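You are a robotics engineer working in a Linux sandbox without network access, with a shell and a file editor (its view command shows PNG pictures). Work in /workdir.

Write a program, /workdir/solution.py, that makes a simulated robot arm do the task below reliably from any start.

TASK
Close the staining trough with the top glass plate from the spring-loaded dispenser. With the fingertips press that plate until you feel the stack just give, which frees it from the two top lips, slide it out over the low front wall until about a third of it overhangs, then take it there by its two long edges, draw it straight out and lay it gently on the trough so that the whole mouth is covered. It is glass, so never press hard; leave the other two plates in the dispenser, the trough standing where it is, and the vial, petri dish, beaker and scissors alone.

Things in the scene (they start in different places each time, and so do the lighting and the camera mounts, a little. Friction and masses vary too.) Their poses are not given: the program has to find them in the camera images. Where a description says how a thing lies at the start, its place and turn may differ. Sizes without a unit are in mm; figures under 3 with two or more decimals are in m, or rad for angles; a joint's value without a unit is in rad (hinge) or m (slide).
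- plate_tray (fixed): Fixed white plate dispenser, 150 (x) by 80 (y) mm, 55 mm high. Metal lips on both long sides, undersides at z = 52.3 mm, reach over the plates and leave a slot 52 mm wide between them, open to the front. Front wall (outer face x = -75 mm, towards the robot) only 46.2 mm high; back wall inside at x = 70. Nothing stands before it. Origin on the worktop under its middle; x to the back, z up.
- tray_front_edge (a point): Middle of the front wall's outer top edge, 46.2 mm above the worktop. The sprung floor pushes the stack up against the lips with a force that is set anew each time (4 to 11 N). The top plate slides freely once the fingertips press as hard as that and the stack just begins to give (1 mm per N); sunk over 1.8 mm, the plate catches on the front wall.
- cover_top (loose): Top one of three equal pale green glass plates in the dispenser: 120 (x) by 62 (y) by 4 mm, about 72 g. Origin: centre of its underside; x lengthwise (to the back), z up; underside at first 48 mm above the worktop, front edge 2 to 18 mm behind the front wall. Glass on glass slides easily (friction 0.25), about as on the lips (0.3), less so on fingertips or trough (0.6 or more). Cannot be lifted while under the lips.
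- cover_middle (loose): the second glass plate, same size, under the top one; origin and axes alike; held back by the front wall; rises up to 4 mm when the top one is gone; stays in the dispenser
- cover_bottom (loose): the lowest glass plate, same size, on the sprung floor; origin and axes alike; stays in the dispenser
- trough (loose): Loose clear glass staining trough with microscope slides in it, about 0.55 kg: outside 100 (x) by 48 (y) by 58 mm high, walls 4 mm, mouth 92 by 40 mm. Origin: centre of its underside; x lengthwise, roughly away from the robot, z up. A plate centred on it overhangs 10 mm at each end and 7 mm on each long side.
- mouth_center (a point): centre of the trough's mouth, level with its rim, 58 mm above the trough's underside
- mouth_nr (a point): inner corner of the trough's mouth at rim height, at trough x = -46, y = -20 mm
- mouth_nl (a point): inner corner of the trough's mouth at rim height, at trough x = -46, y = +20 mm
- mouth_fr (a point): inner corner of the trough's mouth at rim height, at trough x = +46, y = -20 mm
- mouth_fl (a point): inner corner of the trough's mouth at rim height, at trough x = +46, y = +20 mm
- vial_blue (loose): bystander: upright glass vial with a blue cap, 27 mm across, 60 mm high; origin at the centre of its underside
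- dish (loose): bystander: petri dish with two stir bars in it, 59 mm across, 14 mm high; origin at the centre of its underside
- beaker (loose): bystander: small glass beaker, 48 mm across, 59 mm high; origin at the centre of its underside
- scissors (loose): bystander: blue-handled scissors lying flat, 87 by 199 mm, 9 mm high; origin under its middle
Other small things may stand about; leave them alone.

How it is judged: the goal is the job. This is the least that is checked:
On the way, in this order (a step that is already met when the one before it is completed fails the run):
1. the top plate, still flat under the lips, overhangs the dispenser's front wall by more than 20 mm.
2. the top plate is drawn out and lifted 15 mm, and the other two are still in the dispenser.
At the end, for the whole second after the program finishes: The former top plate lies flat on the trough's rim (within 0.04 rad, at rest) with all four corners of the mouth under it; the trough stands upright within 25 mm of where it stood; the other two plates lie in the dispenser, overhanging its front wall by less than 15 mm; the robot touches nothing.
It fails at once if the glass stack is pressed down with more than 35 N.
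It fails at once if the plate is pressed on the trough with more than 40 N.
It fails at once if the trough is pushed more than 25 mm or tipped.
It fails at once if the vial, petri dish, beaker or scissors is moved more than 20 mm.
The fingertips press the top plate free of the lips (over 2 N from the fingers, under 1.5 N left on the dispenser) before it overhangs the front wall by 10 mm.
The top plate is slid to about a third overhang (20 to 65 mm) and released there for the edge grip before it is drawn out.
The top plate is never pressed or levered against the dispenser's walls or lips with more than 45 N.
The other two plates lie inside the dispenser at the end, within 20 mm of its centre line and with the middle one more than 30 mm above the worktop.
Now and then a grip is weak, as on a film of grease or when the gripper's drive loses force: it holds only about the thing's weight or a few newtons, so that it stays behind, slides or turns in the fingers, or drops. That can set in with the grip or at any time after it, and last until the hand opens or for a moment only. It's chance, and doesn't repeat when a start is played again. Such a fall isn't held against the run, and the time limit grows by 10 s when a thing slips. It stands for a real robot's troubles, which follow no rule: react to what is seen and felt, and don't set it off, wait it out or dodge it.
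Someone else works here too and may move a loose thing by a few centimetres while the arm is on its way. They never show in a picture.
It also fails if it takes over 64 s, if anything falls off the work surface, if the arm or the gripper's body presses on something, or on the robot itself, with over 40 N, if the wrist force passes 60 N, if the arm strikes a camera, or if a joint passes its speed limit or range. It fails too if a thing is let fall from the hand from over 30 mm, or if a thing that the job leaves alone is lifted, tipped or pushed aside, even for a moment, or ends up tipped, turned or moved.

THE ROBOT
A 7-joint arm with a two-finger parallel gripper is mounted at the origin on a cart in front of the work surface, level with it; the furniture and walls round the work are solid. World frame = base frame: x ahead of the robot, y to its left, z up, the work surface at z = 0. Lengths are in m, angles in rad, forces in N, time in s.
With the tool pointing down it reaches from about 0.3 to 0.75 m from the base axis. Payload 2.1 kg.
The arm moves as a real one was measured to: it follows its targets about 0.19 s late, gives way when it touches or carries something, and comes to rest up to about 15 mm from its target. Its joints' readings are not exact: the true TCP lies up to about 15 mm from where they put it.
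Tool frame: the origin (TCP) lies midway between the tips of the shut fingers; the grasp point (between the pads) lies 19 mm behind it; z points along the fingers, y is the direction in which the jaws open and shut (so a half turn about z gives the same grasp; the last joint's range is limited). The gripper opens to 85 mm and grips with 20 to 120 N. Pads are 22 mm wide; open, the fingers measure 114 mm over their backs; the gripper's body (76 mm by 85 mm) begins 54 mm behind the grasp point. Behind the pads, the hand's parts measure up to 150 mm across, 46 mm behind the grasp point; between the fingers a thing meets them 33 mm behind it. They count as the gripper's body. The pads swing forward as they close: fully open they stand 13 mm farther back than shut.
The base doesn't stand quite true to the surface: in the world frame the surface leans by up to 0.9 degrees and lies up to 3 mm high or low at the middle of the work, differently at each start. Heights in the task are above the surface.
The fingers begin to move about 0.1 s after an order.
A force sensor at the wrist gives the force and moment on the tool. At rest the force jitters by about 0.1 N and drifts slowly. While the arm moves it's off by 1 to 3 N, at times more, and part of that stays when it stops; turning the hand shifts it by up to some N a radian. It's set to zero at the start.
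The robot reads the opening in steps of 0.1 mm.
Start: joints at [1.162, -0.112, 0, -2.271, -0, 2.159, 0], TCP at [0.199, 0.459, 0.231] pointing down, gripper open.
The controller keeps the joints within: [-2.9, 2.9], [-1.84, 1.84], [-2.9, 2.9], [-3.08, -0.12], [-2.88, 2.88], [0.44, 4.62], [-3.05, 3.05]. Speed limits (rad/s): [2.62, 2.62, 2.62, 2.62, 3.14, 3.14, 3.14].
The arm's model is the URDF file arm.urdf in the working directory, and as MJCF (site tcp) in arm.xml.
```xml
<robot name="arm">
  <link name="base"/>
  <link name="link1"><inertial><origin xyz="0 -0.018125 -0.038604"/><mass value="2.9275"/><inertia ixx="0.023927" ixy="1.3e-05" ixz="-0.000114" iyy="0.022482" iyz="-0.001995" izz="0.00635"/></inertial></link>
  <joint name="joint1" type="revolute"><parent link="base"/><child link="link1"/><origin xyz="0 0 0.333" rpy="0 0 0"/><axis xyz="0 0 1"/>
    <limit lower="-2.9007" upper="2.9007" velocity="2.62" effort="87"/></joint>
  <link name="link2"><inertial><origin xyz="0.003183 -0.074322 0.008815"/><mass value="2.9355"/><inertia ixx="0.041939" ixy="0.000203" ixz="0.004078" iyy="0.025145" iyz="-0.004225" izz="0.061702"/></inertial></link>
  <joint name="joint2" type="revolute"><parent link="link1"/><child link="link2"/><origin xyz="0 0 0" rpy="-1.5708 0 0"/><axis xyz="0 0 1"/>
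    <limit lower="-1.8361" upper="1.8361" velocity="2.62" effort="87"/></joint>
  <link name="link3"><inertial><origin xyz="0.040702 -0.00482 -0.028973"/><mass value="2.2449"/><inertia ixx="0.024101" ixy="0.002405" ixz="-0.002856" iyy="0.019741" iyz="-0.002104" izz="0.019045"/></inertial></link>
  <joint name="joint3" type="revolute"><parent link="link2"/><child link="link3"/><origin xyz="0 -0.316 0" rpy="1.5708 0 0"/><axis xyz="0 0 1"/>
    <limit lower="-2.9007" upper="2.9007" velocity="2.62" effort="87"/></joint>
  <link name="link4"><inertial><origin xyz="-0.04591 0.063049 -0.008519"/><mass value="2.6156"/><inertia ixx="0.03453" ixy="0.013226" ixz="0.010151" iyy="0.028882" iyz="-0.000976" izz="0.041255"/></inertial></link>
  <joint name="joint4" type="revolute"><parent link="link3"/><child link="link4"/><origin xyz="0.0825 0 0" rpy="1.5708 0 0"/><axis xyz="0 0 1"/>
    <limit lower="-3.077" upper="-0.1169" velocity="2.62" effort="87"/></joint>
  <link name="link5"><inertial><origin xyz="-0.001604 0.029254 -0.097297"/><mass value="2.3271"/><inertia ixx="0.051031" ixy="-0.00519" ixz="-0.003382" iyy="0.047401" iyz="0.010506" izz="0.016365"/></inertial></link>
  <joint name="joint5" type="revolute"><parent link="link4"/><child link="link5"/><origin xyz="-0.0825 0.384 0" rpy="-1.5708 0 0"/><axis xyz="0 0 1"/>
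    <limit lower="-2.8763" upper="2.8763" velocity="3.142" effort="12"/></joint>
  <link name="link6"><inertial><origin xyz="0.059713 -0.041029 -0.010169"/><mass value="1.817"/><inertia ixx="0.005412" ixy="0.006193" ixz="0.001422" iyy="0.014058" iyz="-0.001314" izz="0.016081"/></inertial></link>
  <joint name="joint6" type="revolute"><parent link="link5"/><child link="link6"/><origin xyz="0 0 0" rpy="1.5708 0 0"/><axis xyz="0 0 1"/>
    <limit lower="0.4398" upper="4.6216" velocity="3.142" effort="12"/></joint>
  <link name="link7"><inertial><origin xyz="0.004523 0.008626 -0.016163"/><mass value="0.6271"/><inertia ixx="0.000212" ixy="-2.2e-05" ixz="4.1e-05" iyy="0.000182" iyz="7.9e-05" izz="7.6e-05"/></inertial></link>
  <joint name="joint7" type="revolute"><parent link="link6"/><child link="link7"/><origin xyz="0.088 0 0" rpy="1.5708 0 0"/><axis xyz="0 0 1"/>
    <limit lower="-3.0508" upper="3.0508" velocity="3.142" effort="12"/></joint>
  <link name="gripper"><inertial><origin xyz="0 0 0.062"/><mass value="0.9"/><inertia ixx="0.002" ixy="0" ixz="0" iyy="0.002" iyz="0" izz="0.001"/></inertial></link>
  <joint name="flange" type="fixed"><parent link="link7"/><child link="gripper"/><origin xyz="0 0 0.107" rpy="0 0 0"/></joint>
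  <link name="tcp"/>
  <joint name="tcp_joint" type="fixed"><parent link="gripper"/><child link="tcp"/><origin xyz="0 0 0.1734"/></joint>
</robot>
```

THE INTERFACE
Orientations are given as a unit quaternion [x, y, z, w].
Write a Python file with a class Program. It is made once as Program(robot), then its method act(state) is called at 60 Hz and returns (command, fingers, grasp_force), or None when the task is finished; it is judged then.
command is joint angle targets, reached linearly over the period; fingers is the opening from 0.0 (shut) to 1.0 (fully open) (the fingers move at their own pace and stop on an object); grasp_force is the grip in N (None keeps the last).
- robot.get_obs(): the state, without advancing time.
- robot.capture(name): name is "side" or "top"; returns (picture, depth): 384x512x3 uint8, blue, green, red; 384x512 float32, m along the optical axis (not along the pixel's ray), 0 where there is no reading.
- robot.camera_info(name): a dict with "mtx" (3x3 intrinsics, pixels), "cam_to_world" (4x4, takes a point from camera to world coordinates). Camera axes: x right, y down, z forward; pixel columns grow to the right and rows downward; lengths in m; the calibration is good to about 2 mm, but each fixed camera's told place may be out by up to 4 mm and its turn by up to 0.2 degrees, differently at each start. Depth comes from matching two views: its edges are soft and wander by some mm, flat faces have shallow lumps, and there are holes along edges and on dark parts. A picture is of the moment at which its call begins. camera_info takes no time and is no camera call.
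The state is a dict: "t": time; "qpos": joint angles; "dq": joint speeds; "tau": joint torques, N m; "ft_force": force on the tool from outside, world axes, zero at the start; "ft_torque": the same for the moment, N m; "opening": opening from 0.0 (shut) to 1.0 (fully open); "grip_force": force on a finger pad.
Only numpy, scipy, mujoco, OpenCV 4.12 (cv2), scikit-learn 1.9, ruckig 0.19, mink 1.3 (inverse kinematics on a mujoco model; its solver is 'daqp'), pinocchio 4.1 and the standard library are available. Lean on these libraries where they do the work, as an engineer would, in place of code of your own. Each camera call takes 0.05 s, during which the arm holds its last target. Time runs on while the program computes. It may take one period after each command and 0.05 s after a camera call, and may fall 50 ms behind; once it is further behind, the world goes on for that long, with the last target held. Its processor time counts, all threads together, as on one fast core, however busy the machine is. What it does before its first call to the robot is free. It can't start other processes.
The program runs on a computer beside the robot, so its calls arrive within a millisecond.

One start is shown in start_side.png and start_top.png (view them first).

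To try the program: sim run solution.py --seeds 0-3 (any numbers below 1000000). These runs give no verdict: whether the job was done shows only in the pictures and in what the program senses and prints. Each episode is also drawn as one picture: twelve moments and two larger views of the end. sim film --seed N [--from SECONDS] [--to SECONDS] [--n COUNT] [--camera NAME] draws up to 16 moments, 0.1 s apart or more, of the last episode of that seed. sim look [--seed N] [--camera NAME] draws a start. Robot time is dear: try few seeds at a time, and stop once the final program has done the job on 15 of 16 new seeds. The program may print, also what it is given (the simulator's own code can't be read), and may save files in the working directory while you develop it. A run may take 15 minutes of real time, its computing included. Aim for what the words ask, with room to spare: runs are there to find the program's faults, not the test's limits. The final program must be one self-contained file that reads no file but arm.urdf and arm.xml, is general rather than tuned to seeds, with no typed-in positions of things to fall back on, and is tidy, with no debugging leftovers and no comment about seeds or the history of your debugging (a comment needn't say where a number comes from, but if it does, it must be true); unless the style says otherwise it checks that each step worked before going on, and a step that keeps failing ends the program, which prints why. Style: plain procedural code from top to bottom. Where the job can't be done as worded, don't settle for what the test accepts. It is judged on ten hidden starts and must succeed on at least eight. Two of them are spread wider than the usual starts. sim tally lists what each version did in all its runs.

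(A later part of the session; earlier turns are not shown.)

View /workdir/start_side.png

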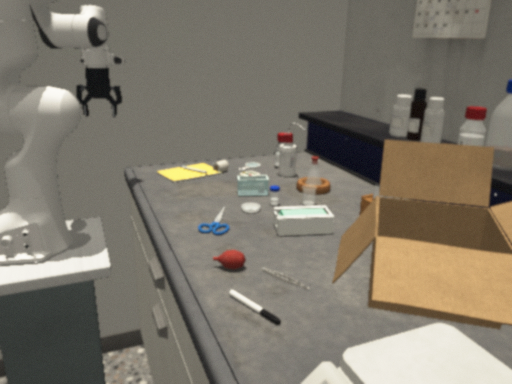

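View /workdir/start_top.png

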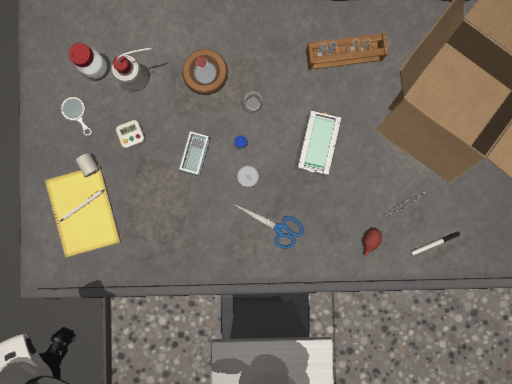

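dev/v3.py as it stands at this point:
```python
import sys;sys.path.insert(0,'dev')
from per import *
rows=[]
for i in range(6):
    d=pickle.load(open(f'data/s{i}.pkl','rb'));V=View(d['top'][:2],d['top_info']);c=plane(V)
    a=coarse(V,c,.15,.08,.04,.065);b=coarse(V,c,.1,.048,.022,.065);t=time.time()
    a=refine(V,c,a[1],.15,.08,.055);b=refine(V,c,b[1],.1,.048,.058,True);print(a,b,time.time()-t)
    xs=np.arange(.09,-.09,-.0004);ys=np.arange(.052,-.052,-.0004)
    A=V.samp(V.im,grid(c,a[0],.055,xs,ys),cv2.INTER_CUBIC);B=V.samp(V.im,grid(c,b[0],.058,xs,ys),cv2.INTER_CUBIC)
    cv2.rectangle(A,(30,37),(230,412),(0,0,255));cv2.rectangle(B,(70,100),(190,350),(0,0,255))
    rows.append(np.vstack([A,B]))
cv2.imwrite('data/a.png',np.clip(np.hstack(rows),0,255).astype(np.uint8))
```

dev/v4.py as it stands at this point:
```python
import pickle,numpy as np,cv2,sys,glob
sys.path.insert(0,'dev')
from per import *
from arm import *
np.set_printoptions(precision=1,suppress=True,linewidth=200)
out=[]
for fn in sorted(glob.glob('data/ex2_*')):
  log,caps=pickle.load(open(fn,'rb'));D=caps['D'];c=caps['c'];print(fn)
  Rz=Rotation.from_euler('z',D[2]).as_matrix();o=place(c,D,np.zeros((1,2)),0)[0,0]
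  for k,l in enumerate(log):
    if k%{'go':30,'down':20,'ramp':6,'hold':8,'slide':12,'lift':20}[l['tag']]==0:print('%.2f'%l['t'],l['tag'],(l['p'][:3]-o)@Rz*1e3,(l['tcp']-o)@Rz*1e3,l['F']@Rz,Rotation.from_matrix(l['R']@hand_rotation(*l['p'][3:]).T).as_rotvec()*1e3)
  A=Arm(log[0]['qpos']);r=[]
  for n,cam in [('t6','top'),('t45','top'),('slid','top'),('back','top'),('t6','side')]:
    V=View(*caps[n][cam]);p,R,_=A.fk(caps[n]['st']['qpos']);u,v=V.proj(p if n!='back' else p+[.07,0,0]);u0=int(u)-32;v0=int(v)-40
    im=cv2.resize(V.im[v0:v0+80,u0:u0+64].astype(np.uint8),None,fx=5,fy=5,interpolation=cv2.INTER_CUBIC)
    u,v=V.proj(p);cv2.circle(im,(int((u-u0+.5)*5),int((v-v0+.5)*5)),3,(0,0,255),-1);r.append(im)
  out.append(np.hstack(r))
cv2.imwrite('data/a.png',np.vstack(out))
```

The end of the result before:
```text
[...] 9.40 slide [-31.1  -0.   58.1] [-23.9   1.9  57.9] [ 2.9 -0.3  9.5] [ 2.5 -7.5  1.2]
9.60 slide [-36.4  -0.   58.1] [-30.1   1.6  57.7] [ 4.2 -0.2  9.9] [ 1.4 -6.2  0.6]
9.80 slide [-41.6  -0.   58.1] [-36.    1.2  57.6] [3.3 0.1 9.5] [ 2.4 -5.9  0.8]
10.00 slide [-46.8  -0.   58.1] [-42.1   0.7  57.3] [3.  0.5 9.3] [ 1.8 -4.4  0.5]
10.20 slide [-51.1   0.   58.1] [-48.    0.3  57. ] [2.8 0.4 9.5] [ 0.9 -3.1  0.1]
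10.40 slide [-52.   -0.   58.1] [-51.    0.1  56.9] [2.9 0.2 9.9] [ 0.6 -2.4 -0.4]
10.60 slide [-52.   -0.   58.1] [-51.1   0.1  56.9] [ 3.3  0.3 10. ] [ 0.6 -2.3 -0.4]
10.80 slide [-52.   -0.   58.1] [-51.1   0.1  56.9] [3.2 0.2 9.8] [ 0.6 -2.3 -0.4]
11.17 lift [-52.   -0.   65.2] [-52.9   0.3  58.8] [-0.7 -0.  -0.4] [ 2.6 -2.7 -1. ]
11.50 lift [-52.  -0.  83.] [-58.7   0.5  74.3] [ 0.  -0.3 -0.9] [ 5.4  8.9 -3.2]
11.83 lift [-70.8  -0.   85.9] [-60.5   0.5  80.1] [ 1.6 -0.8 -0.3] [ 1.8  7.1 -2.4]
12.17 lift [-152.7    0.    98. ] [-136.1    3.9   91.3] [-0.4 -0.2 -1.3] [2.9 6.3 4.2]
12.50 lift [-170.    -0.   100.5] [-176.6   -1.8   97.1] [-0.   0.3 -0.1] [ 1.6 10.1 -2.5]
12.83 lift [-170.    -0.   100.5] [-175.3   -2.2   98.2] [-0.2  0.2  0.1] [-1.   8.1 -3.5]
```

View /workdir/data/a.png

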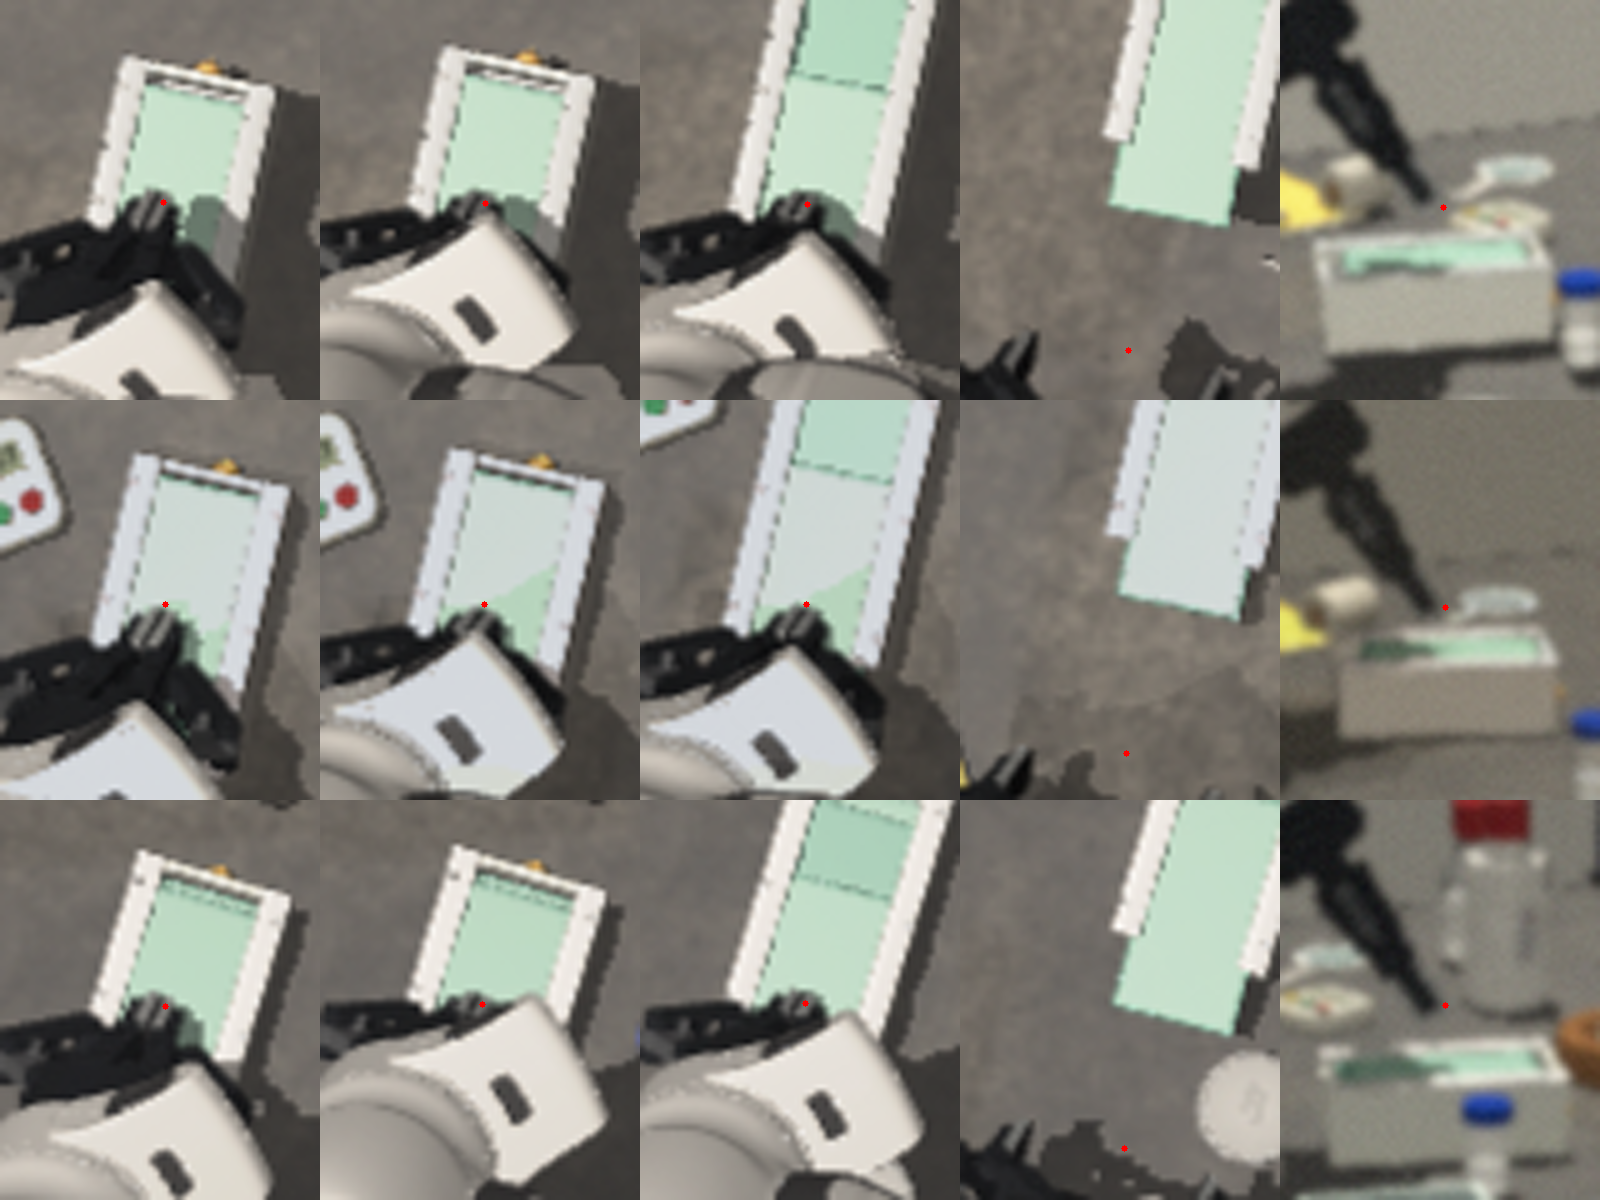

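```bash
cd /workdir; cat > solution.py <<'E'
"""Slide the top glass plate out of the dispenser and lay it on the staining trough.

The steps are generators that yield one arm command per period; do_job() runs them in order.
Poses are 4x4 frames in the world as the top camera sees it. The hand's frame has its origin
at the TCP, z up along the hand, and y along the jaws. The hand works leaning back towards the
robot, so that the top camera can see the fingertips and the plate.
"""
import collections
import os
from types import SimpleNamespace

import cv2
import mink
import mujoco
import numpy as np
import ruckig
from scipy.spatial.transform import Rotation

DT = 1 / 60
ATTEMPTS = 4

# The things: length, width, height.
TRAY = (0.150, 0.080, 0.055)
TROUGH = (0.100, 0.048, 0.058)
PLATE = (0.120, 0.062, 0.004)
MOUTH = (0.092, 0.040)
TRAY_FRONT = -TRAY[0] / 2
STACK_TOP = 0.052
START_GAP = 0.013               # typical distance from the tray's front to the plate's front edge

# The hand.
FULL_OPENING = 0.085
PAD_HALF_WIDTH = 0.011
TIP_SETBACK_OPEN = 0.013        # how far the tips stand behind the TCP when open
TIP_SETBACK_ON_PLATE = 0.0055   # the same when they hold the plate
GRIP_FORCE = 30.0

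# The plan.
OVERHANG = 0.042
PRESS_TILT = 0.45
GRIP_FROM_EDGE = 0.021
CARRY_HEIGHT = 0.13
WAIT_BEFORE_TROUGH = 0.16       # distance of the hand from the trough's centre for the last look

# Approximate model of the arm's own servo, used to make up for its lag and friction.
JOINT_STIFFNESS = np.diag([38.0, 35.0, 40.0, 35.0, 33.0, 25.0, 10.0])
JOINT_DAMPING = np.diag([4.0, 6.0, 5.0, 6.0, 3.0, 2.0, 1.0])
TOOL_STIFFNESS = np.diag([380.0] * 3 + [15.0] * 3)
TOOL_DAMPING = np.diag([37.0] * 3 + [2.0] * 3)
JOINT_FRICTION = np.array([0.6, 1.1, 0.4, 0.7, 0.65, 0.6, 0.24])
DELAY_TICKS = 5
ADMITTANCE = 0.004              # m/s that the reference gives per N of force error
HAND_TO_TOOL = np.diag([1.0, -1.0, -1.0])


class StepFailed(Exception):
    """A step cannot be completed; the message says why."""


# ---------------------------------------------------------------- Frames

def shifted(frame, x=0.0, y=0.0, z=0.0, yaw=0.0, pitch=0.0, roll=0.0):
    """The frame moved along its own axes and then turned. Positive pitch lowers its x axis."""
    step = np.eye(4)
    step[:3, :3] = Rotation.from_euler('ZYX', [yaw, pitch, roll]).as_matrix()
    step[:3, 3] = x, y, z
    return frame @ step


def to_world(frame, points):
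    return np.asarray(points) @ frame[:3, :3].T + frame[:3, 3]


def to_local(frame, points):
    return (np.asarray(points) - frame[:3, 3]) @ frame[:3, :3]


def lattice(xs, ys, zs=0.0):
    return np.stack(np.meshgrid(xs, ys, zs, indexing='ij'), -1).reshape(-1, 3)


def at_height(table, frame, height):
    """The frame laid level at a height above the worktop."""
    local = np.linalg.solve(table, frame)
    return shifted(table, local[0, 3], local[1, 3], height, np.arctan2(local[1, 0], local[0, 0]))


# ---------------------------------------------------------------- Seeing

def take_view(rig, name='top'):
    """Two frames averaged: colour, depth (NaN in holes), and each pixel's world point."""
    pictures, depths = zip(*(rig.robot.capture(name) for _ in range(2)))
    info = rig.robot.camera_info(name)
    readings = np.count_nonzero(depths, axis=0)
    depth = np.where(readings > 0, np.sum(depths, axis=0) / np.maximum(readings, 1), np.nan)
    mtx, camera = info['mtx'], info['cam_to_world']
    rows, columns = np.indices(depth.shape)
    rays = np.dstack([(columns - mtx[0, 2]) / mtx[0, 0], (rows - mtx[1, 2]) / mtx[1, 1],
                      np.ones(depth.shape)])
    return SimpleNamespace(colour=np.mean(pictures, axis=0, dtype=np.float32), depth=depth, mtx=mtx,
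                           camera=camera, points=to_world(camera, rays * depth[..., None]))


def sample(view, image, points):
    """Values of an image of this view at an (n, m, 3) array of world points."""
    pixels = to_local(view.camera, points) @ view.mtx.T
    pixels = (pixels[..., :2] / pixels[..., 2:]).astype(np.float32)
    return cv2.remap(image.astype(np.float32), pixels, None, cv2.INTER_LINEAR)


def heights(view, frame):
    """Each pixel's height above the frame's xy plane, with small holes filled."""
    height = np.nan_to_num(to_local(frame, view.points)[..., 2], nan=-1.0).astype(np.float32)
    return np.where(height == -1.0, cv2.dilate(height, np.ones((3, 3))), height)


def brightness(scene, view):
    """Each pixel's brightness as a multiple of the worktop's."""
    return (view.colour / scene.table_colour).mean(axis=2)


def plate_likeness(scene, view):
    """0 for the worktop, up to 1 for pale green; a plate in shadow or in glare gets about half."""
    blue, green, red = np.moveaxis(view.colour / scene.table_colour, 2, 0)
    greenness = (green + 0.05) / (np.maximum(blue, red) + 0.05) - 1
    return (np.clip((brightness(scene, view) - 1.1) / 0.6, 0, 1)
            + np.clip((greenness - 0.02) / 0.09, 0, 1)) / 2


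def fit_plane(frame, points, tolerances):
    """The frame raised and tilted into the plane through most of the points."""
    local = to_local(frame, points)
    terms = np.c_[local[:, :2], np.ones(len(local))]
    keep = np.ones(len(local), bool)
    for tolerance in tolerances:
        plane = np.linalg.lstsq(terms[keep], local[keep, 2], rcond=None)[0]
        keep = abs(terms @ plane - local[:, 2]) < tolerance
    return shifted(frame, z=plane[2], pitch=-np.arctan(plane[0]), roll=np.arctan(plane[1]))


def search_rectangle(view, plane, size, yaws, inside, outside):
    """Coarse search of the arm's reach for the rectangle with most `inside` in it and least
    `outside` round it. Returns its frame on the plane and its score."""
    cell = 0.004
    steps = np.arange(-0.52, 0.52, cell)
    length, width = round(size[0] / cell) | 1, round(size[1] / cell) | 1
    grid = lattice(steps, steps).reshape(len(steps), len(steps), 3)
    best, best_score = None, -np.inf
    for yaw in yaws:
        turned = shifted(plane, x=0.5, yaw=yaw)
        points = to_world(turned, grid)
        filled, around = np.moveaxis(sample(view, np.dstack([inside, outside]), points), 2, 0)
        ring = (cv2.boxFilter(around, -1, (width + 8, length + 8), normalize=False)
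                - cv2.boxFilter(around, -1, (width + 2, length + 2), normalize=False))
        score = cv2.blur(filled, (width, length)) - ring / (6 * (width + length + 10))
        score[(points[..., 0] < 0.25) | (np.hypot(points[..., 0], points[..., 1]) > 0.82)] = -np.inf
        peak = np.unravel_index(score.argmax(), score.shape)
        if score[peak] > best_score:
            best, best_score = shifted(turned, *grid[peak]), score[peak]
    return best, best_score


def outline(size):
    """Points along a rectangle's edges, and the outward normal at each."""
    xs, ys = (np.linspace(-side / 2, side / 2, round(side / 0.004))[1:-1] for side in size[:2])
    edges = [(lattice(xs, sign * size[1] / 2), (0, sign, 0)) for sign in (-1, 1)]
    edges += [(lattice(sign * size[0] / 2, ys), (sign, 0, 0)) for sign in (-1, 1)]
    return (np.vstack([points for points, _ in edges]),
            np.vstack([np.tile(normal, (len(points), 1)) for points, normal in edges]))


def match(view, image, frame, points, weights, spans):
    """Shift the frame by up to spans = (x, y, yaw) so that the weighted sum of the image at its
    points is largest. Returns the frame and that sum."""
    steps = np.array([0.002, 0.002, 0.025])
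    counts = np.ceil(np.array(spans) / steps)
    for _ in range(3):
        moves = lattice(*(np.arange(-n, n + 1) * step for n, step in zip(counts, steps)))
        cos, sin = np.cos(moves[:, 2:]), np.sin(moves[:, 2:])
        x, y, z = points.T
        local = np.dstack([moves[:, :1] + cos * x - sin * y, moves[:, 1:2] + sin * x + cos * y,
                           np.tile(z, (len(moves), 1))])
        scores = sample(view, image, to_world(frame, local)) @ weights
        best = moves[scores.argmax()]
        frame = shifted(frame, best[0], best[1], yaw=best[2])
        steps, counts = steps / 2.5, np.minimum(counts, 2)
    return frame, scores.max()


def match_edges(view, image, frame, size, spans, weights):
    """Match a rectangle that is brighter than its surroundings, with a weight per outline point."""
    points, normals = outline(size)
    used = weights > 0
    points, normals, weights = points[used], normals[used], weights[used] / weights.sum()
    return match(view, image, frame, np.vstack([points - 0.002 * normals, points + 0.002 * normals]),
                 np.r_[weights, -weights], spans)


def match_plate(scene, view, top_face, spans, visible=(-1.0, 1.0)):
    """Match the part of the plate's top face whose x lies in the visible range."""
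    level = np.clip(1.5 - abs(heights(view, top_face)) / 0.02, 0, 1)
    x = outline(PLATE)[0][:, 0]
    weights = ((x > visible[0]) & (x < visible[1])).astype(float)
    return match_edges(view, plate_likeness(scene, view) + 0.5 * level, top_face, PLATE, spans, weights)


def search_standing(scene, view, size, lowest):
    """Coarse frame of the top of a box-shaped thing that points roughly away from the robot."""
    height = heights(view, scene.table)
    return search_rectangle(view, shifted(scene.table, z=size[2]), size, np.arange(-1.0, 1.01, 0.1),
                            (height > lowest) & (height < 0.068), (height > 0.022) & (height < 0.09))


def find_tray(scene, view):
    top, fill = search_standing(scene, view, TRAY, lowest=0.04)
    points, normals = outline(TRAY)
    wall_shows = normals @ to_local(top, view.camera[:3, 3]) > 0.1
    weights = np.where(wall_shows | (normals[:, 0] < 0), 0.3, 1.0)
    top, contrast = match_edges(view, brightness(scene, view), top, TRAY, (0.01, 0.01, 0.12), weights)
    if fill < 0.6 or contrast < 0.2:
        raise StepFailed('the dispenser is not to be seen')
    return shifted(top, z=-TRAY[2])


def find_trough(scene, view):
    """The trough's frame from its bright rim, or None."""
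    top, fill = search_standing(scene, view, TROUGH, lowest=0.022)
    points, normals = outline(TROUGH)
    points = np.vstack([points + offset * normals for offset in (-0.002, 0.002, -0.006)])
    weights = np.repeat([1.0, -0.5, -0.5], len(normals)) / len(normals)
    top, contrast = match(view, brightness(scene, view), top, points, weights, (0.012, 0.01, 0.15))
    return shifted(top, z=-TROUGH[2]) if fill > 0.5 and contrast > 0.2 else None


def survey(rig):
    """Find the worktop, the dispenser and the trough while the arm is still out of the way."""
    view = take_view(rig)
    x, y, z = np.moveaxis(view.points, 2, 0)
    flat = (x > 0.33) & (x < 0.85) & (abs(y) < 0.45) & (abs(z) < 0.025)
    scene = SimpleNamespace(first_view=view, table_colour=np.median(view.colour[flat], axis=0),
                            table=fit_plane(np.eye(4), view.points[flat][::8], (0.01, 0.006, 0.004, 0.004)))
    scene.tray = find_tray(scene, view)
    scene.trough = find_trough(scene, view)
    if scene.trough is None:
        raise StepFailed('the trough is not to be seen')
    return scene


def see_fingertips(scene, view, hand):
    """How far the dark, shut fingertips are from where they should be over the plate, or None."""
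    ratio = brightness(scene, view) / (brightness(scene, scene.first_view) + 0.01)
    dark = cv2.morphologyEx(np.clip((0.5 - ratio) / 0.25, 0, 1), cv2.MORPH_CLOSE, np.ones((3, 3)))
    across, along = np.linspace(-0.007, 0.007, 5), np.linspace(0.0, 0.012, 5)
    parts = [(lattice(PAD_HALF_WIDTH, across, [0.003, 0.007]), 0.5),
             (lattice(PAD_HALF_WIDTH, across, [-0.003, -0.007]), -0.5),
             (lattice(0.004, [-0.007, 0.007], along), 0.5),
             (lattice(0.004, [-0.014, 0.014], along), -0.5)]
    level = at_height(scene.table, hand, to_local(scene.table, hand[:3, 3])[2])
    points = to_local(level, to_world(hand, np.vstack([part for part, _ in parts])))
    weights = np.concatenate([np.full(len(part), weight / len(part)) for part, weight in parts])
    seen, contrast = match(view, dark, level, points, weights, (0.026, 0.022, 0))
    return seen[:3, 3] - level[:3, 3] if contrast > 0.4 else None


def see_overhang(scene, view):
    """How far the top plate sticks out over the front wall; 0 if none does."""
    reach = np.arange(0.004, PLATE[0] + 0.01, 0.002)
    strip = lattice(TRAY_FRONT - reach, np.linspace(-0.018, 0.018, 7), STACK_TOP).reshape(-1, 7, 3)
    height = np.median(sample(view, heights(view, scene.table), to_world(scene.tray, strip)), axis=1)
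    rough = reach[np.argmin((height > 0.028) & (height < 0.07))]
    if rough < 0.012:
        return 0.0
    guess = shifted(scene.tray, x=TRAY_FRONT - rough + PLATE[0] / 2, z=STACK_TOP)
    plate, contrast = match_plate(scene, view, guess, (0.01, 0.004, 0), (-1.0, rough - PLATE[0] / 2 - 0.004))
    return TRAY_FRONT + PLATE[0] / 2 - to_local(scene.tray, plate[:3, 3])[0] if contrast > 0.2 else 0.0


def see_droop(views, pivot, table):
    """The angle by which the held plate has turned down between the pads."""
    points = np.vstack([view.points.reshape(-1, 3) for view in views])
    x, y, z = to_local(pivot, points).T
    near = (abs(y) < 0.02) & (abs(np.hypot(x, z) - 0.068) < 0.016) & (z < 0.02) & (x > -0.03)
    near[near] = to_local(table, points[near])[:, 2] > 0.022
    return np.median(np.arctan2(PLATE[2] / 2 - z[near], x[near])) if near.sum() > 25 else np.pi / 2


def trough_has_moved(scene, before, after):
    """Compare two side views of the space round the trough's walls."""
    def near_walls(view):
        return (abs(to_local(scene.trough, view.points) - (0, 0, 0.028)) < (0.07, 0.045, 0.014)).all(axis=2)

    change = abs(after.depth - before.depth)[near_walls(before) | near_walls(after)]
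    change = change[np.isfinite(change)]
    return len(change) > 50 and np.mean(change > 0.012) > 0.22


def see_loose_plate(scene, view):
    """The top face of the plate wherever it has come to lie, x away from the robot, or None."""
    changed = np.abs(view.colour - scene.first_view.colour).max(axis=2) > 0.12 * scene.table_colour.mean()
    fresh = changed & (plate_likeness(scene, view) > 0.35) & (heights(view, scene.table) < 0.09)
    plane = shifted(scene.table, z=0.03)
    rough, fill = search_rectangle(view, plane, PLATE, np.arange(-1.6, 1.6, 0.13), fresh, fresh)
    if fill < 0.4:
        return None
    middle = lattice(np.linspace(-0.045, 0.045, 25), np.linspace(-0.02, 0.02, 12))
    points = sample(view, view.points, to_world(rough, middle)[None])[0]
    points = points[np.isfinite(points).all(axis=1)]
    rough[:3, 3] = np.median(points, axis=0)
    plate, _ = match_plate(scene, view, fit_plane(rough, points, (0.008, 0.005, 0.005)), (0.014, 0.012, 0.15))
    return plate if plate[:2, 0] @ plate[:2, 3] > 0 else shifted(plate, yaw=np.pi)


def clutter(scene, view):
    """True where something stands or lies on the worktop."""
    tint = np.ptp(view.colour / scene.table_colour, axis=2)
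    return (cv2.blur(heights(view, scene.table), (3, 3)) > 0.007) | (brightness(scene, view) > 1.4) | (tint > 0.4)


def mouth_margin(scene, plate):
    """How far the worst corner of the mouth lies inside the plate's outline."""
    corners = lattice([-MOUTH[0] / 2, MOUTH[0] / 2], [-MOUTH[1] / 2, MOUTH[1] / 2], TROUGH[2])
    local = to_local(plate, to_world(scene.trough, corners))
    return np.min(np.array(PLATE[:2]) / 2 - abs(local[:, :2]))


# ---------------------------------------------------------------- Moving

def make_rig(robot):
    """Everything that the arm's control loop keeps between periods."""
    model = mujoco.MjModel.from_xml_path(os.path.join(os.path.dirname(os.path.abspath(__file__)), 'arm.xml'))
    posture = mink.PostureTask(model, cost=[0, 0, 0.02, 0, 0.004, 0, 0])
    posture.set_target(np.zeros(7))
    limits = [mink.ConfigurationLimit(model, min_distance_from_limits=0.06),
              mink.VelocityLimit(model, {model.joint(i).name: 1.5 for i in range(7)})]
    rig = SimpleNamespace(
        robot=robot, model=model, data=mujoco.MjData(model), ik=mink.Configuration(model), limits=limits,
        task=mink.FrameTask('tcp', 'site', position_cost=1.0, orientation_cost=0.3), posture=posture,
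        speed=np.zeros(7), friction=np.zeros(7), integral=np.zeros(7),
        forces=collections.deque(maxlen=12), force_zero=np.zeros(3),
        offset=np.zeros(3),     # true TCP less the joints' TCP: outwards, sideways, up
        fingers=1.0,
        press=None,             # downward force to keep, in place of the height
        drag=np.zeros(3),       # friction force expected on the hand
        soft_axes=[])           # directions in which the hand gives way
    sense(rig, robot.get_obs())
    rig.ik.update(rig.state['qpos'])
    rig.sent = collections.deque([rig.ik.q.copy()] * (DELAY_TICKS + 1), DELAY_TICKS + 1)
    rig.reference = pose_vector(rig.measured)
    rig.home = rig.measured.copy()
    return rig


def sense(rig, state):
    rig.state = state
    rig.data.qpos[:] = state['qpos']
    mujoco.mj_forward(rig.model, rig.data)
    rig.measured = np.eye(4)
    rig.measured[:3, :3] = rig.data.site('tcp').xmat.reshape(3, 3) @ HAND_TO_TOOL
    rig.measured[:3, 3] = rig.data.site('tcp').xpos
    rig.forces.append(state['ft_force'])
    rig.force = np.mean(list(rig.forces)[-4:], axis=0) - rig.force_zero


def zero_force(rig):
    rig.force_zero = np.mean(rig.forces, axis=0)
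    rig.force = np.zeros(3)


def pose_vector(frame):
    return np.r_[frame[:3, 3], Rotation.from_matrix(frame[:3, :3]).as_euler('ZYX')]


def bearing(frame):
    """The turn about the base axis that points at the frame."""
    return Rotation.from_euler('z', np.arctan2(frame[1, 3], frame[0, 3]))


def hand_pose(rig):
    hand = rig.measured.copy()
    hand[:3, 3] += bearing(hand).apply(rig.offset)
    return hand


def correct_hand(rig, error):
    """Take note that the hand really is `error` away from hand_pose()."""
    rig.offset = rig.offset + bearing(rig.measured).inv().apply(error)


def tick(rig):
    """One period's command: inverse kinematics of the reference, plus what the soft arm needs to follow it."""
    load = rig.drag.copy()
    if rig.press is not None:
        load[2] += rig.press
        rig.reference[2] += ADMITTANCE * DT * np.clip(rig.force[2] - rig.press, -4, 4)
    for axis in rig.soft_axes:
        force = axis @ rig.force
        rig.reference[:3] += ADMITTANCE * DT * (force - np.clip(force, -1.5, 1.5)) * axis

    rotation = Rotation.from_euler('ZYX', rig.reference[3:]).as_matrix() @ HAND_TO_TOOL
    rig.task.set_target(mink.SE3.from_rotation_and_translation(mink.SO3.from_matrix(rotation), rig.reference[:3]))
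    speed = mink.solve_ik(rig.ik, [rig.task, rig.posture], DT, 'daqp', damping=1e-5, limits=rig.limits)
    rig.ik.integrate_inplace(speed, DT)
    rig.sent.append(rig.ik.q.copy())
    error = rig.sent[0] - rig.state['qpos']

    jacobian = np.zeros((6, 7))
    mujoco.mj_jacSite(rig.model, rig.data, jacobian[:3], jacobian[3:], rig.model.site('tcp').id)
    if rig.press is not None:
        without_height = np.eye(7) - np.outer(np.linalg.pinv(jacobian, 0.01)[:, 2], jacobian[2])
        error, speed = without_height @ error, without_height @ speed
    torque = np.zeros(7)
    mujoco.mj_mulM(rig.model, rig.data, torque, np.clip((speed - rig.speed) / DT, -5, 5))
    rig.speed = speed
    rig.friction = np.clip(rig.friction + (speed + 3.0 * error) * DT / 0.003, -1, 1)
    rig.integral = np.clip(rig.integral + 1.2 * DT * np.clip(error, -0.01, 0.01), -0.04, 0.04)
    torque += ((JOINT_DAMPING + jacobian.T @ TOOL_DAMPING @ jacobian) @ speed
               + JOINT_FRICTION * rig.friction - jacobian[:3].T @ load)
    stiffness = JOINT_STIFFNESS + jacobian.T @ TOOL_STIFFNESS @ jacobian
    command = rig.ik.q + rig.integral + np.linalg.solve(stiffness, torque)
    return np.clip(command, *rig.model.jnt_range.T), rig.fingers, GRIP_FORCE


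def wait(rig, seconds):
    for _ in range(round(seconds / DT)):
        yield tick(rig)


def settle(rig, tolerance=0.002):
    """Wait until the hand rests near its reference, for a second at most."""
    yield from wait(rig, 0.25)
    for _ in range(45):
        near = np.linalg.norm(rig.measured[:3, 3] - rig.reference[:3]) < tolerance
        if near and abs(rig.state['dq']).max() < 0.03:
            return
        yield tick(rig)


def move(rig, hand, speed=0.35, stop=None):
    """Move the hand in a straight line. Returns True if stop() ended the move early."""
    goal = pose_vector(hand)
    goal[:3] -= bearing(hand).apply(rig.offset)
    if rig.press is not None:
        goal[2] = rig.reference[2]
    acceleration = min(0.8, 5 * speed)
    request, trajectory = ruckig.InputParameter(6), ruckig.Trajectory(6)
    request.current_position, request.target_position = list(rig.reference), list(goal)
    request.max_velocity = [speed] * 3 + [1.0] * 3
    request.max_acceleration = [acceleration] * 3 + [2.5] * 3
    request.max_jerk = [6 * acceleration] * 3 + [15.0] * 3
    request.synchronization = ruckig.Synchronization.Phase
    ruckig.Ruckig(6).calculate(request, trajectory)
    previous = rig.reference.copy()
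    for time in np.arange(DT, trajectory.duration + DT, DT):
        if stop is not None and stop():
            return True
        if np.linalg.norm(rig.force) > 25:
            raise StepFailed('the hand ran into something')
        point = np.array(trajectory.at_time(min(time, trajectory.duration))[0])
        rig.reference += point - previous
        previous = point
        yield tick(rig)
    return False


def raised(frame, distance):
    frame = frame.copy()
    frame[2, 3] += distance
    return frame


def lower_until_touch(rig, hand, speed=0.016):
    """Move slowly down to the hand pose. Returns True if something was touched on the way."""
    zero_force(rig)
    return (yield from move(rig, hand, speed, stop=lambda: rig.force[2] > 1.8))


def stop_pressing(rig):
    rig.press, rig.drag, rig.soft_axes = None, np.zeros(3), []
    rig.reference[2] = rig.measured[2, 3]


def set_fingers(rig, width):
    """Order an opening and wait until the fingers have stopped."""
    rig.fingers = width / FULL_OPENING
    yield from wait(rig, 0.2)
    for _ in range(15):
        before = rig.state['opening']
        yield from wait(rig, 0.1)
        if abs(rig.state['opening'] - before) < 0.003:
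            return


def holds_plate(rig):
    return abs(rig.state['opening'] * FULL_OPENING - PLATE[1]) < 0.006


def tilt_in_reach(frame):
    """The most that the hand can lean back at this place without folding the elbow to its stop."""
    return np.clip((np.hypot(frame[0, 3], frame[1, 3]) - 0.31) / 0.27, 0.0, 0.6)


def step_back(rig, place):
    """Lift the fingers clear and take the hand back to a place, for the top camera to see past it."""
    yield from move(rig, raised(hand_pose(rig), 0.035), 0.2)
    rig.fingers = 1.0
    yield from move(rig, shifted(place, pitch=-min(0.35, tilt_in_reach(place))))
    yield from wait(rig, 0.2)


# A grip says how the plate sits in the hand: it is pinched at a pivot `depth` behind the TCP,
# the hand leans back by `tilt` against it, and its centre lies `ahead` of the pivot.

def hand_for(grip, pivot):
    return shifted(shifted(pivot, pitch=-grip.tilt), z=-grip.depth)


def pivot_of(grip, hand):
    return shifted(hand, z=grip.depth, pitch=grip.tilt)


# ---------------------------------------------------------------- The steps

def locate_fingertips(rig, scene):
    """Show the shut fingertips to the top camera over the dispenser and correct the hand's place."""
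    rig.fingers = 0.0
    for tilt in (0.6, 0.7, 0.8):
        yield from move(rig, shifted(scene.tray, x=0.015, z=0.1, pitch=-tilt), 0.45)
        yield from settle(rig, 0.01)
        view = take_view(rig)
        error = see_fingertips(scene, view, hand_pose(rig))
        if error is not None:
            correct_hand(rig, error)
            return
    raise StepFailed('the fingertips are not to be seen')


def press_until_stack_gives(rig):
    """Raise the force until the fingertips sink clearly. Returns False if they never do."""
    rig.press = 2.5
    yield from wait(rig, 0.5)
    record = []
    while rig.press < 15:
        record.append((rig.force[2], rig.measured[2, 3]))
        lighter = [z for force, z in record if force < rig.force[2] - 1.5]
        if (lighter[-1] if lighter else record[0][1]) - rig.measured[2, 3] > 0.0007:
            rig.press = rig.force[2]
            yield from wait(rig, 0.4)
            return True
        rig.press += 3.5 * DT
        yield tick(rig)
    return False


def press_and_slide(rig, scene, overhang):
    """Press the top plate just free of the lips and slide it from this overhang to the wanted one."""
    centre = TRAY_FRONT - overhang + PLATE[0] / 2
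    tcp_height = STACK_TOP + PAD_HALF_WIDTH * np.sin(PRESS_TILT)
    contact = shifted(scene.tray, x=centre + 0.028, z=tcp_height, pitch=-PRESS_TILT)
    rig.fingers = 0.0
    yield from move(rig, raised(contact, 0.024), 0.25)
    yield from settle(rig)
    if not (yield from lower_until_touch(rig, raised(contact, -0.022))):
        raise StepFailed('the fingertips did not meet the plate')
    sight = contact[:3, 3] - scene.first_view.camera[:3, 3]
    height_error = sight / sight[2] * (contact[2, 3] - hand_pose(rig)[2, 3])
    if (yield from press_until_stack_gives(rig)):
        correct_hand(rig, height_error)
        travel = (overhang - OVERHANG) * scene.tray[:3, 0]
        goal = contact.copy()
        goal[:3, 3] = hand_pose(rig)[:3, 3] + travel
        print(f'The stack gives at {rig.press:.1f} N.')
        rig.drag = -0.3 * rig.press * travel / np.linalg.norm(travel)
        yield from move(rig, goal, 0.025)
        yield from wait(rig, 0.3)
    stop_pressing(rig)


def look_at_overhang(rig, scene, most):
    yield from step_back(rig, shifted(scene.tray, x=TRAY_FRONT - most - 0.045, z=0.1))
    overhang = see_overhang(scene, take_view(rig))
    print(f'The plate overhangs by {1000 * overhang:.0f} mm.')
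    return overhang


def slide_plate_out(rig, scene):
    """Returns the overhang once it is about a third."""
    overhang = -START_GAP
    for _ in range(ATTEMPTS):
        yield from press_and_slide(rig, scene, overhang)
        overhang = yield from look_at_overhang(rig, scene, OVERHANG + 0.015)
        if abs(overhang - OVERHANG - 0.002) < 0.014:
            return overhang
    raise StepFailed('the top plate does not slide out to a third')


def close_on_plate(rig):
    """Close the fingers, letting the plate centre the hand. Returns whether they hold it."""
    zero_force(rig)
    rig.soft_axes = [rig.measured[:3, 1].copy(), np.array([0.0, 0.0, 1.0])]
    for width in np.linspace(rig.fingers * FULL_OPENING, PLATE[1] - 0.004, 30):
        rig.fingers = width / FULL_OPENING
        yield tick(rig)
    yield from set_fingers(rig, 0.0)
    return holds_plate(rig)


def check_grip(rig, scene, grip, views):
    """Update the grip from where the plate's far end is seen. Returns False if it hangs too steeply."""
    droop = see_droop(views, pivot_of(grip, hand_pose(rig)), scene.table)
    if abs(droop) > 0.1:
        print(f'The plate has turned by {droop:.2f} rad in the fingers.')
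        grip.tilt += droop
    if droop > 0.5:
        return False
    expected = shifted(pivot_of(grip, hand_pose(rig)), x=grip.ahead, z=PLATE[2] / 2)
    seen, contrast = match_plate(scene, views[0], expected, (0.035, 0.016, 0), (0.01, 1.0))
    if contrast > 0.2:
        along, across, _ = to_local(expected, seen[:3, 3])
        grip.ahead += along
        correct_hand(rig, across * expected[:3, 1])
    return True


def draw_plate_out(rig, scene, overhang):
    """Take the overhanging end by its long edges and draw the plate clear. Returns the grip, or None."""
    from_edge = min(GRIP_FROM_EDGE, overhang - 0.021)
    height = STACK_TOP - PLATE[2] / 2
    start = shifted(scene.tray, x=TRAY_FRONT - overhang + from_edge, z=height)
    end = shifted(scene.tray, x=TRAY_FRONT - 0.016 - PLATE[0] + from_edge, z=height)
    tilt = min(0.32, tilt_in_reach(end), tilt_in_reach(shifted(scene.trough, x=-WAIT_BEFORE_TROUGH)))
    grip = SimpleNamespace(tilt=tilt, depth=0.018, ahead=PLATE[0] / 2 - from_edge, end_in_view=True)

    yield from move(rig, raised(hand_for(grip, start), 0.025), 0.25)
    yield from settle(rig)
    if (yield from lower_until_touch(rig, hand_for(grip, start), 0.04)) and rig.force[2] > 1.8:
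        print('A finger met something beside the plate.')
        return None
    yield from settle(rig)
    if not (yield from close_on_plate(rig)):
        return None

    correct_hand(rig, to_local(pivot_of(grip, hand_pose(rig)), start[:3, 3])[1] * start[:3, 1])
    for _ in range(2):
        yield from move(rig, hand_for(grip, end), 0.045, stop=lambda: not holds_plate(rig))
        yield from wait(rig, 0.3)
        if not holds_plate(rig):
            return None
        check_grip(rig, scene, grip, [take_view(rig)])
        far_end = to_world(pivot_of(grip, hand_pose(rig)), (grip.ahead + PLATE[0] / 2, 0, 0))
        gap = TRAY_FRONT - to_local(scene.tray, far_end)[0]
        if gap > 0.005:
            break
        end = shifted(end, x=gap - 0.014)
    rig.soft_axes = []
    return grip


def pick_plate_up(rig, scene, view, plate):
    """Take a loose plate by its long edges where the fingers have room. Returns the grip, or None."""
    def crowding(x):
        under_fingers = lattice(np.linspace(x - 0.015, x + 0.015, 9), [-0.055, -0.048, -0.041, 0.041, 0.048, 0.055])
        return sample(view, busy, to_world(plate, under_fingers)[None]).mean() + 2 * abs(x)

    busy = clutter(scene, view)
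    along = min(np.linspace(-0.036, 0.036, 7), key=crowding)
    grip = SimpleNamespace(tilt=0.0, depth=TIP_SETBACK_ON_PLATE + 0.006, ahead=-along, end_in_view=False)
    pivot = shifted(plate, x=along, z=-PLATE[2] / 2)
    hand = hand_for(grip, pivot)
    yield from move(rig, raised(hand, CARRY_HEIGHT - hand[2, 3]), 0.45)
    yield from move(rig, shifted(hand, z=0.02), 0.2)
    yield from settle(rig)
    on_table = to_local(scene.table, pivot[:3, 3])[2] < 0.012
    if (yield from lower_until_touch(rig, shifted(hand, z=-0.022 if on_table else 0.0), 0.02)):
        swing = TIP_SETBACK_OPEN - TIP_SETBACK_ON_PLATE
        yield from move(rig, shifted(hand_pose(rig), z=swing - 0.001), 0.05)
        grip.depth = TIP_SETBACK_ON_PLATE + PLATE[2] / 2
    yield from settle(rig)
    held = yield from close_on_plate(rig)
    rig.soft_axes = []
    return grip if held else None


def put_plate_down(rig, scene, grip):
    """Stand a hanging plate's low end on a free spot, draw the hand back until it lies, and let go."""
    def crowding(place):
        area = lattice(np.linspace(-0.125, 0.03, 32), np.linspace(-0.07, 0.07, 29))
        near_trough = (abs(to_local(scene.trough, to_world(place, area))[:, :2]) < (0.06, 0.034)).all(axis=1)
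        taken = sample(scene.first_view, busy, to_world(place, area)[None]).mean() + near_trough.mean()
        return taken + 0.02 * np.linalg.norm(place[:3, 3] - rig.measured[:3, 3])

    busy = clutter(scene, scene.first_view)
    spot = min((shifted(shifted(scene.table, yaw=turn), x=distance)
                for turn in np.arange(-0.6, 0.7, 0.05) for distance in np.arange(0.48, 0.7, 0.03)), key=crowding)
    pivot = pivot_of(grip, hand_pose(rig))
    droop, length = np.arctan2(-pivot[2, 0], pivot[2, 2]), grip.ahead + PLATE[0] / 2
    upright = SimpleNamespace(tilt=min(0.3, grip.tilt - droop), depth=grip.depth)
    droop = grip.tilt - upright.tilt
    above = shifted(spot, x=-length * np.cos(droop))
    yield from move(rig, hand_for(upright, shifted(above, z=CARRY_HEIGHT)), 0.25)
    yield from settle(rig, 0.004)
    yield from lower_until_touch(rig, hand_for(upright, above), 0.04)
    rig.press = 5.0
    yield from wait(rig, 0.3)
    rig.press = None
    pivot = pivot_of(upright, hand_pose(rig))
    height = to_local(scene.table, pivot[:3, 3])[2]
    droop = np.arcsin(min(1.0, height / length))
    tip = shifted(at_height(scene.table, pivot, 0.0), x=length * np.cos(droop))
    rig.drag, rig.soft_axes = np.array([0.0, 0.0, 3.0]), []
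    for angle in np.linspace(droop, 0.17, 5)[1:]:
        step = shifted(tip, x=-length * np.cos(angle), z=length * np.sin(angle))
        yield from move(rig, hand_for(upright, step), 0.1, stop=lambda: rig.force[2] > 12)
    stop_pressing(rig)
    yield from set_fingers(rig, FULL_OPENING)


def carry_to_trough(rig, scene, grip):
    """Bring the plate level over the trough, where it stands now. Returns False if the grip is lost."""
    for _ in range(ATTEMPTS):
        pivot = pivot_of(grip, hand_pose(rig))
        yield from move(rig, raised(hand_pose(rig), max(0.0, CARRY_HEIGHT - 0.02 - pivot[2, 3])), 0.25)
        if not holds_plate(rig):
            return False
        waiting = shifted(scene.trough, x=-WAIT_BEFORE_TROUGH, z=CARRY_HEIGHT)
        yield from move(rig, hand_for(grip, waiting), 0.3)
        yield from settle(rig, 0.005)
        if not holds_plate(rig):
            return False
        scene.side_view, view = take_view(rig, 'side'), take_view(rig)
        trough = find_trough(scene, view)
        if trough is None:
            scene.trough = shifted(scene.trough, x=-0.02)
            continue
        scene.trough = trough
        if grip.end_in_view:
            tilt = grip.tilt
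            usable = check_grip(rig, scene, grip, [view, scene.side_view])
            if not usable or grip.tilt > max(tilt, tilt_in_reach(shifted(trough, x=-grip.ahead))):
                yield from put_plate_down(rig, scene, grip)
                return False
        yield from move(rig, hand_for(grip, shifted(trough, x=-grip.ahead, z=TROUGH[2] + 0.05)), 0.25)
        yield from move(rig, hand_for(grip, shifted(trough, x=-grip.ahead, z=TROUGH[2] + 0.026)), 0.1)
        yield from settle(rig)
        if not trough_has_moved(scene, scene.side_view, take_view(rig, 'side')):
            return holds_plate(rig)
        print('The trough has been moved.')
    raise StepFailed('the trough is not to be found standing still')


def lay_plate_on_trough(rig, scene, grip):
    """Lower the plate until it rests on the rim, and let go."""
    resting = hand_for(grip, shifted(scene.trough, x=-grip.ahead, z=TROUGH[2] + PLATE[2] / 2))
    zero_force(rig)
    yield from move(rig, raised(resting, -0.02), 0.015, stop=lambda: rig.force[2] > 1.8 or not holds_plate(rig))
    if holds_plate(rig):
        rig.press = 4.0
        yield from wait(rig, 0.6)
        rig.press = 1.0
        yield from wait(rig, 0.3)
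        stop_pressing(rig)
        print(f'The plate rests {1000 * (hand_pose(rig)[2, 3] - resting[2, 3]):+.0f} mm from the expected height.')
        yield from set_fingers(rig, 0.08)


def trough_is_covered(rig, scene):
    """Step back and check that the plate lies level on the rim with the whole mouth under it."""
    yield from step_back(rig, shifted(scene.trough, x=-WAIT_BEFORE_TROUGH, z=CARRY_HEIGHT))
    view = take_view(rig)
    expected = shifted(scene.trough, z=TROUGH[2] + PLATE[2])
    plate, contrast = match_plate(scene, view, expected, (0.02, 0.016, 0.15))
    ends = lattice(np.r_[-0.045:-0.02:6j, 0.02:0.045:6j], np.linspace(-0.018, 0.018, 8)).reshape(2, -1, 3)
    level = abs(np.median(sample(view, heights(view, plate), to_world(plate, ends)), axis=1)).max() < 0.008
    if contrast < 0.2 or not level or trough_has_moved(scene, scene.side_view, take_view(rig, 'side')):
        return False
    margin = mouth_margin(scene, plate)
    print(f'The plate covers the mouth with {1000 * margin:.0f} mm to spare.')
    return margin > 0.003


def fetch_lost_plate(rig, scene):
    """Take the arm out of view, find the plate and grip it again. Returns the grip, or None."""
    yield from move(rig, raised(hand_pose(rig), max(0.0, CARRY_HEIGHT - rig.measured[2, 3])), 0.3)
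    rig.fingers = 1.0
    yield from move(rig, rig.home, 0.45)
    yield from wait(rig, 0.2)
    view = take_view(rig)
    plate = see_loose_plate(scene, view)
    if plate is None:
        raise StepFailed('the plate is lost and not to be seen')
    return (yield from pick_plate_up(rig, scene, view, plate))


def do_job(rig):
    scene = survey(rig)
    yield from locate_fingertips(rig, scene)
    overhang = yield from slide_plate_out(rig, scene)

    grip = None
    for _ in range(ATTEMPTS):
        grip = yield from draw_plate_out(rig, scene, overhang)
        if grip is not None:
            break
        print('The plate did not come with the fingers.')
        rig.soft_axes = []
        yield from set_fingers(rig, FULL_OPENING)
        overhang = yield from look_at_overhang(rig, scene, 0.1)
        if not 0.025 < overhang < 0.105:
            break
    else:
        raise StepFailed('the plate cannot be drawn out of the dispenser')

    for _ in range(ATTEMPTS):
        if grip is not None and (yield from carry_to_trough(rig, scene, grip)):
            yield from lay_plate_on_trough(rig, scene, grip)
            if (yield from trough_is_covered(rig, scene)):
                return
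        print('The plate is not on the trough; fetching it.')
        grip = yield from fetch_lost_plate(rig, scene)
    raise StepFailed('the plate cannot be laid over the mouth of the trough')


class Program:
    def __init__(self, robot):
        cv2.setNumThreads(1)
        self.rig = make_rig(robot)
        self.steps = do_job(self.rig)

    def act(self, state):
        sense(self.rig, state)
        try:
            return next(self.steps, None)
        except StepFailed as reason:
            print(f'Stopped: {reason}.')
            return None
E
cat > dev/t2.py <<'E'
import sys,pickle,glob,time;sys.path.insert(0,'.')
from solution import *
import solution as S
np.set_printoptions(precision=1,suppress=True,linewidth=200)
class R:
    def __init__(s,fr,info): s.fr=fr;s.info=info;s.i=0
    def capture(s,n): s.i+=1;return s.fr[s.i%len(s.fr)]
    def camera_info(s,n): return s.info
tv=lambda fr,info:SimpleNamespace(robot=R(fr,info))
for n in('match','search_rectangle'):
    def w(*a,f=getattr(S,n),n=n):
        r=f(*a);print('   ',n,'%.2f'%r[1],end='');return r
    setattr(S,n,w)
for i in range(6):
    d=pickle.load(open(f'data/s{i}.pkl','rb'));t=time.time();sc=survey(tv(d['top'],d['top_info']));print(pose_vector(sc.tray)*1e3,pose_vector(sc.trough)*1e3,time.time()-t)
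m=mujoco.MjModel.from_xml_path('arm.xml');rig=SimpleNamespace(model=m,data=mujoco.MjData(m),forces=[],force_zero=0)
ims=[]
for fn in sorted(glob.glob('data/ex2_*')):
    log,caps=pickle.load(open(fn,'rb'));sc=survey(tv(*caps['start']['top']));print()
    for n in('t6','t45'):
        v=take_view(tv(*caps[n]['top']));sense(rig,caps[n]['st']);e=see_fingertips(sc,v,rig.measured);print(n,None if e is None else e@sc.tray[:3,:3]*1e3)
        if n=='t6':
            h=rig.measured.copy();h[:3,3]+=e;g=lattice(np.linspace(.02,-.03,250),np.linspace(.03,-.03,300)).reshape(250,300,3)
            lv=at_height(sc.table,h,to_local(sc.table,h[:3,3])[2]);im=sample(v,v.colour,to_world(lv,g)).astype(np.uint8);cv2.circle(im,(150,100),3,(0,0,255),-1);cv2.line(im,(100,55),(200,55),(0,0,255));ims.append(im)
    v=take_view(tv(*caps['back']['top']));print(see_overhang(sc,v))
    print(trough_has_moved(sc,take_view(tv(*caps['start']['side'])),take_view(tv(*caps['back']['side']))))
cv2.imwrite('data/a.png',np.hstack(ims))
E
OMP_NUM_THREADS=1 python dev/t2.py
```

View /workdir/data/a.png

```text
    search_rectangle 0.81    match 1.04    search_rectangle 0.87    match 0.71[ 673.6   81.9    4.6 -294.     2.8    7.6] [ 547.3 -134.9    2.9 -194.     2.     7.9] 0.4702944755554199
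    search_rectangle 0.83    match 0.86    search_rectangle 0.92    match 0.78[625.7 -64.8  -3.9 269.   12.9   4.9] [ 559.5  313.6   -2.5 -171.    13.7   -1.1] 0.43954944610595703
    search_rectangle 0.80    match 0.83    search_rectangle 0.95    match 0.76[ 587.5  190.1    4.2 -244.    -0.7   12.4] [ 547.4 -218.5   -0.7 -407.     1.3   12.3] 0.3891937732696533
    search_rectangle 0.80    match 0.96    search_rectangle 0.88    match 0.75[ 589.4 -138.2   -3.2   50.   -14.4    1.2] [ 560.6  190.3   -3.  -308.   -13.1    6.2] 0.35878753662109375
    search_rectangle 0.85    match 0.74    search_rectangle 0.85    match 0.56[ 625.9  259.9   -6.  -254.    10.6   -4.9] [ 581.9 -162.9   -4.6 -450.     9.4   -6.9] 0.36920738220214844
    search_rectangle 0.82    match 0.80    search_rectangle 0.96    match 0.66[ 612.7 -130.7   -1.8 -131.     1.9   12.3] [ 533.8  327.9    3.9 -479.     6.    10.9] 0.2770650386810303
    search_rectangle 0.80    match 0.83    search_rectangle 0.91    match 0.76
    match 0.57t6 [-10.   -0.4   0. ]
    match 0.55t45 [-12.   12.8  -0. ]
    match 0.800.03120000000000009
False
    search_rectangle 0.84    match 0.74    search_rectangle 0.74    match 0.56
    match 0.57t6 [-16.1  -5.   -0. ]
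    match 0.40t45 [-16.1  -5.9  -0. ]
    match 0.640.026000000000000058
False
    search_rectangle 0.80    match 1.04    search_rectangle 0.82    match 0.71
    match 0.55t6 [-9.7 -2.6 -0. ]
    match 0.62t45 [-10.1   7.7  -0. ]
    match 0.880.033520000000000036
False
```

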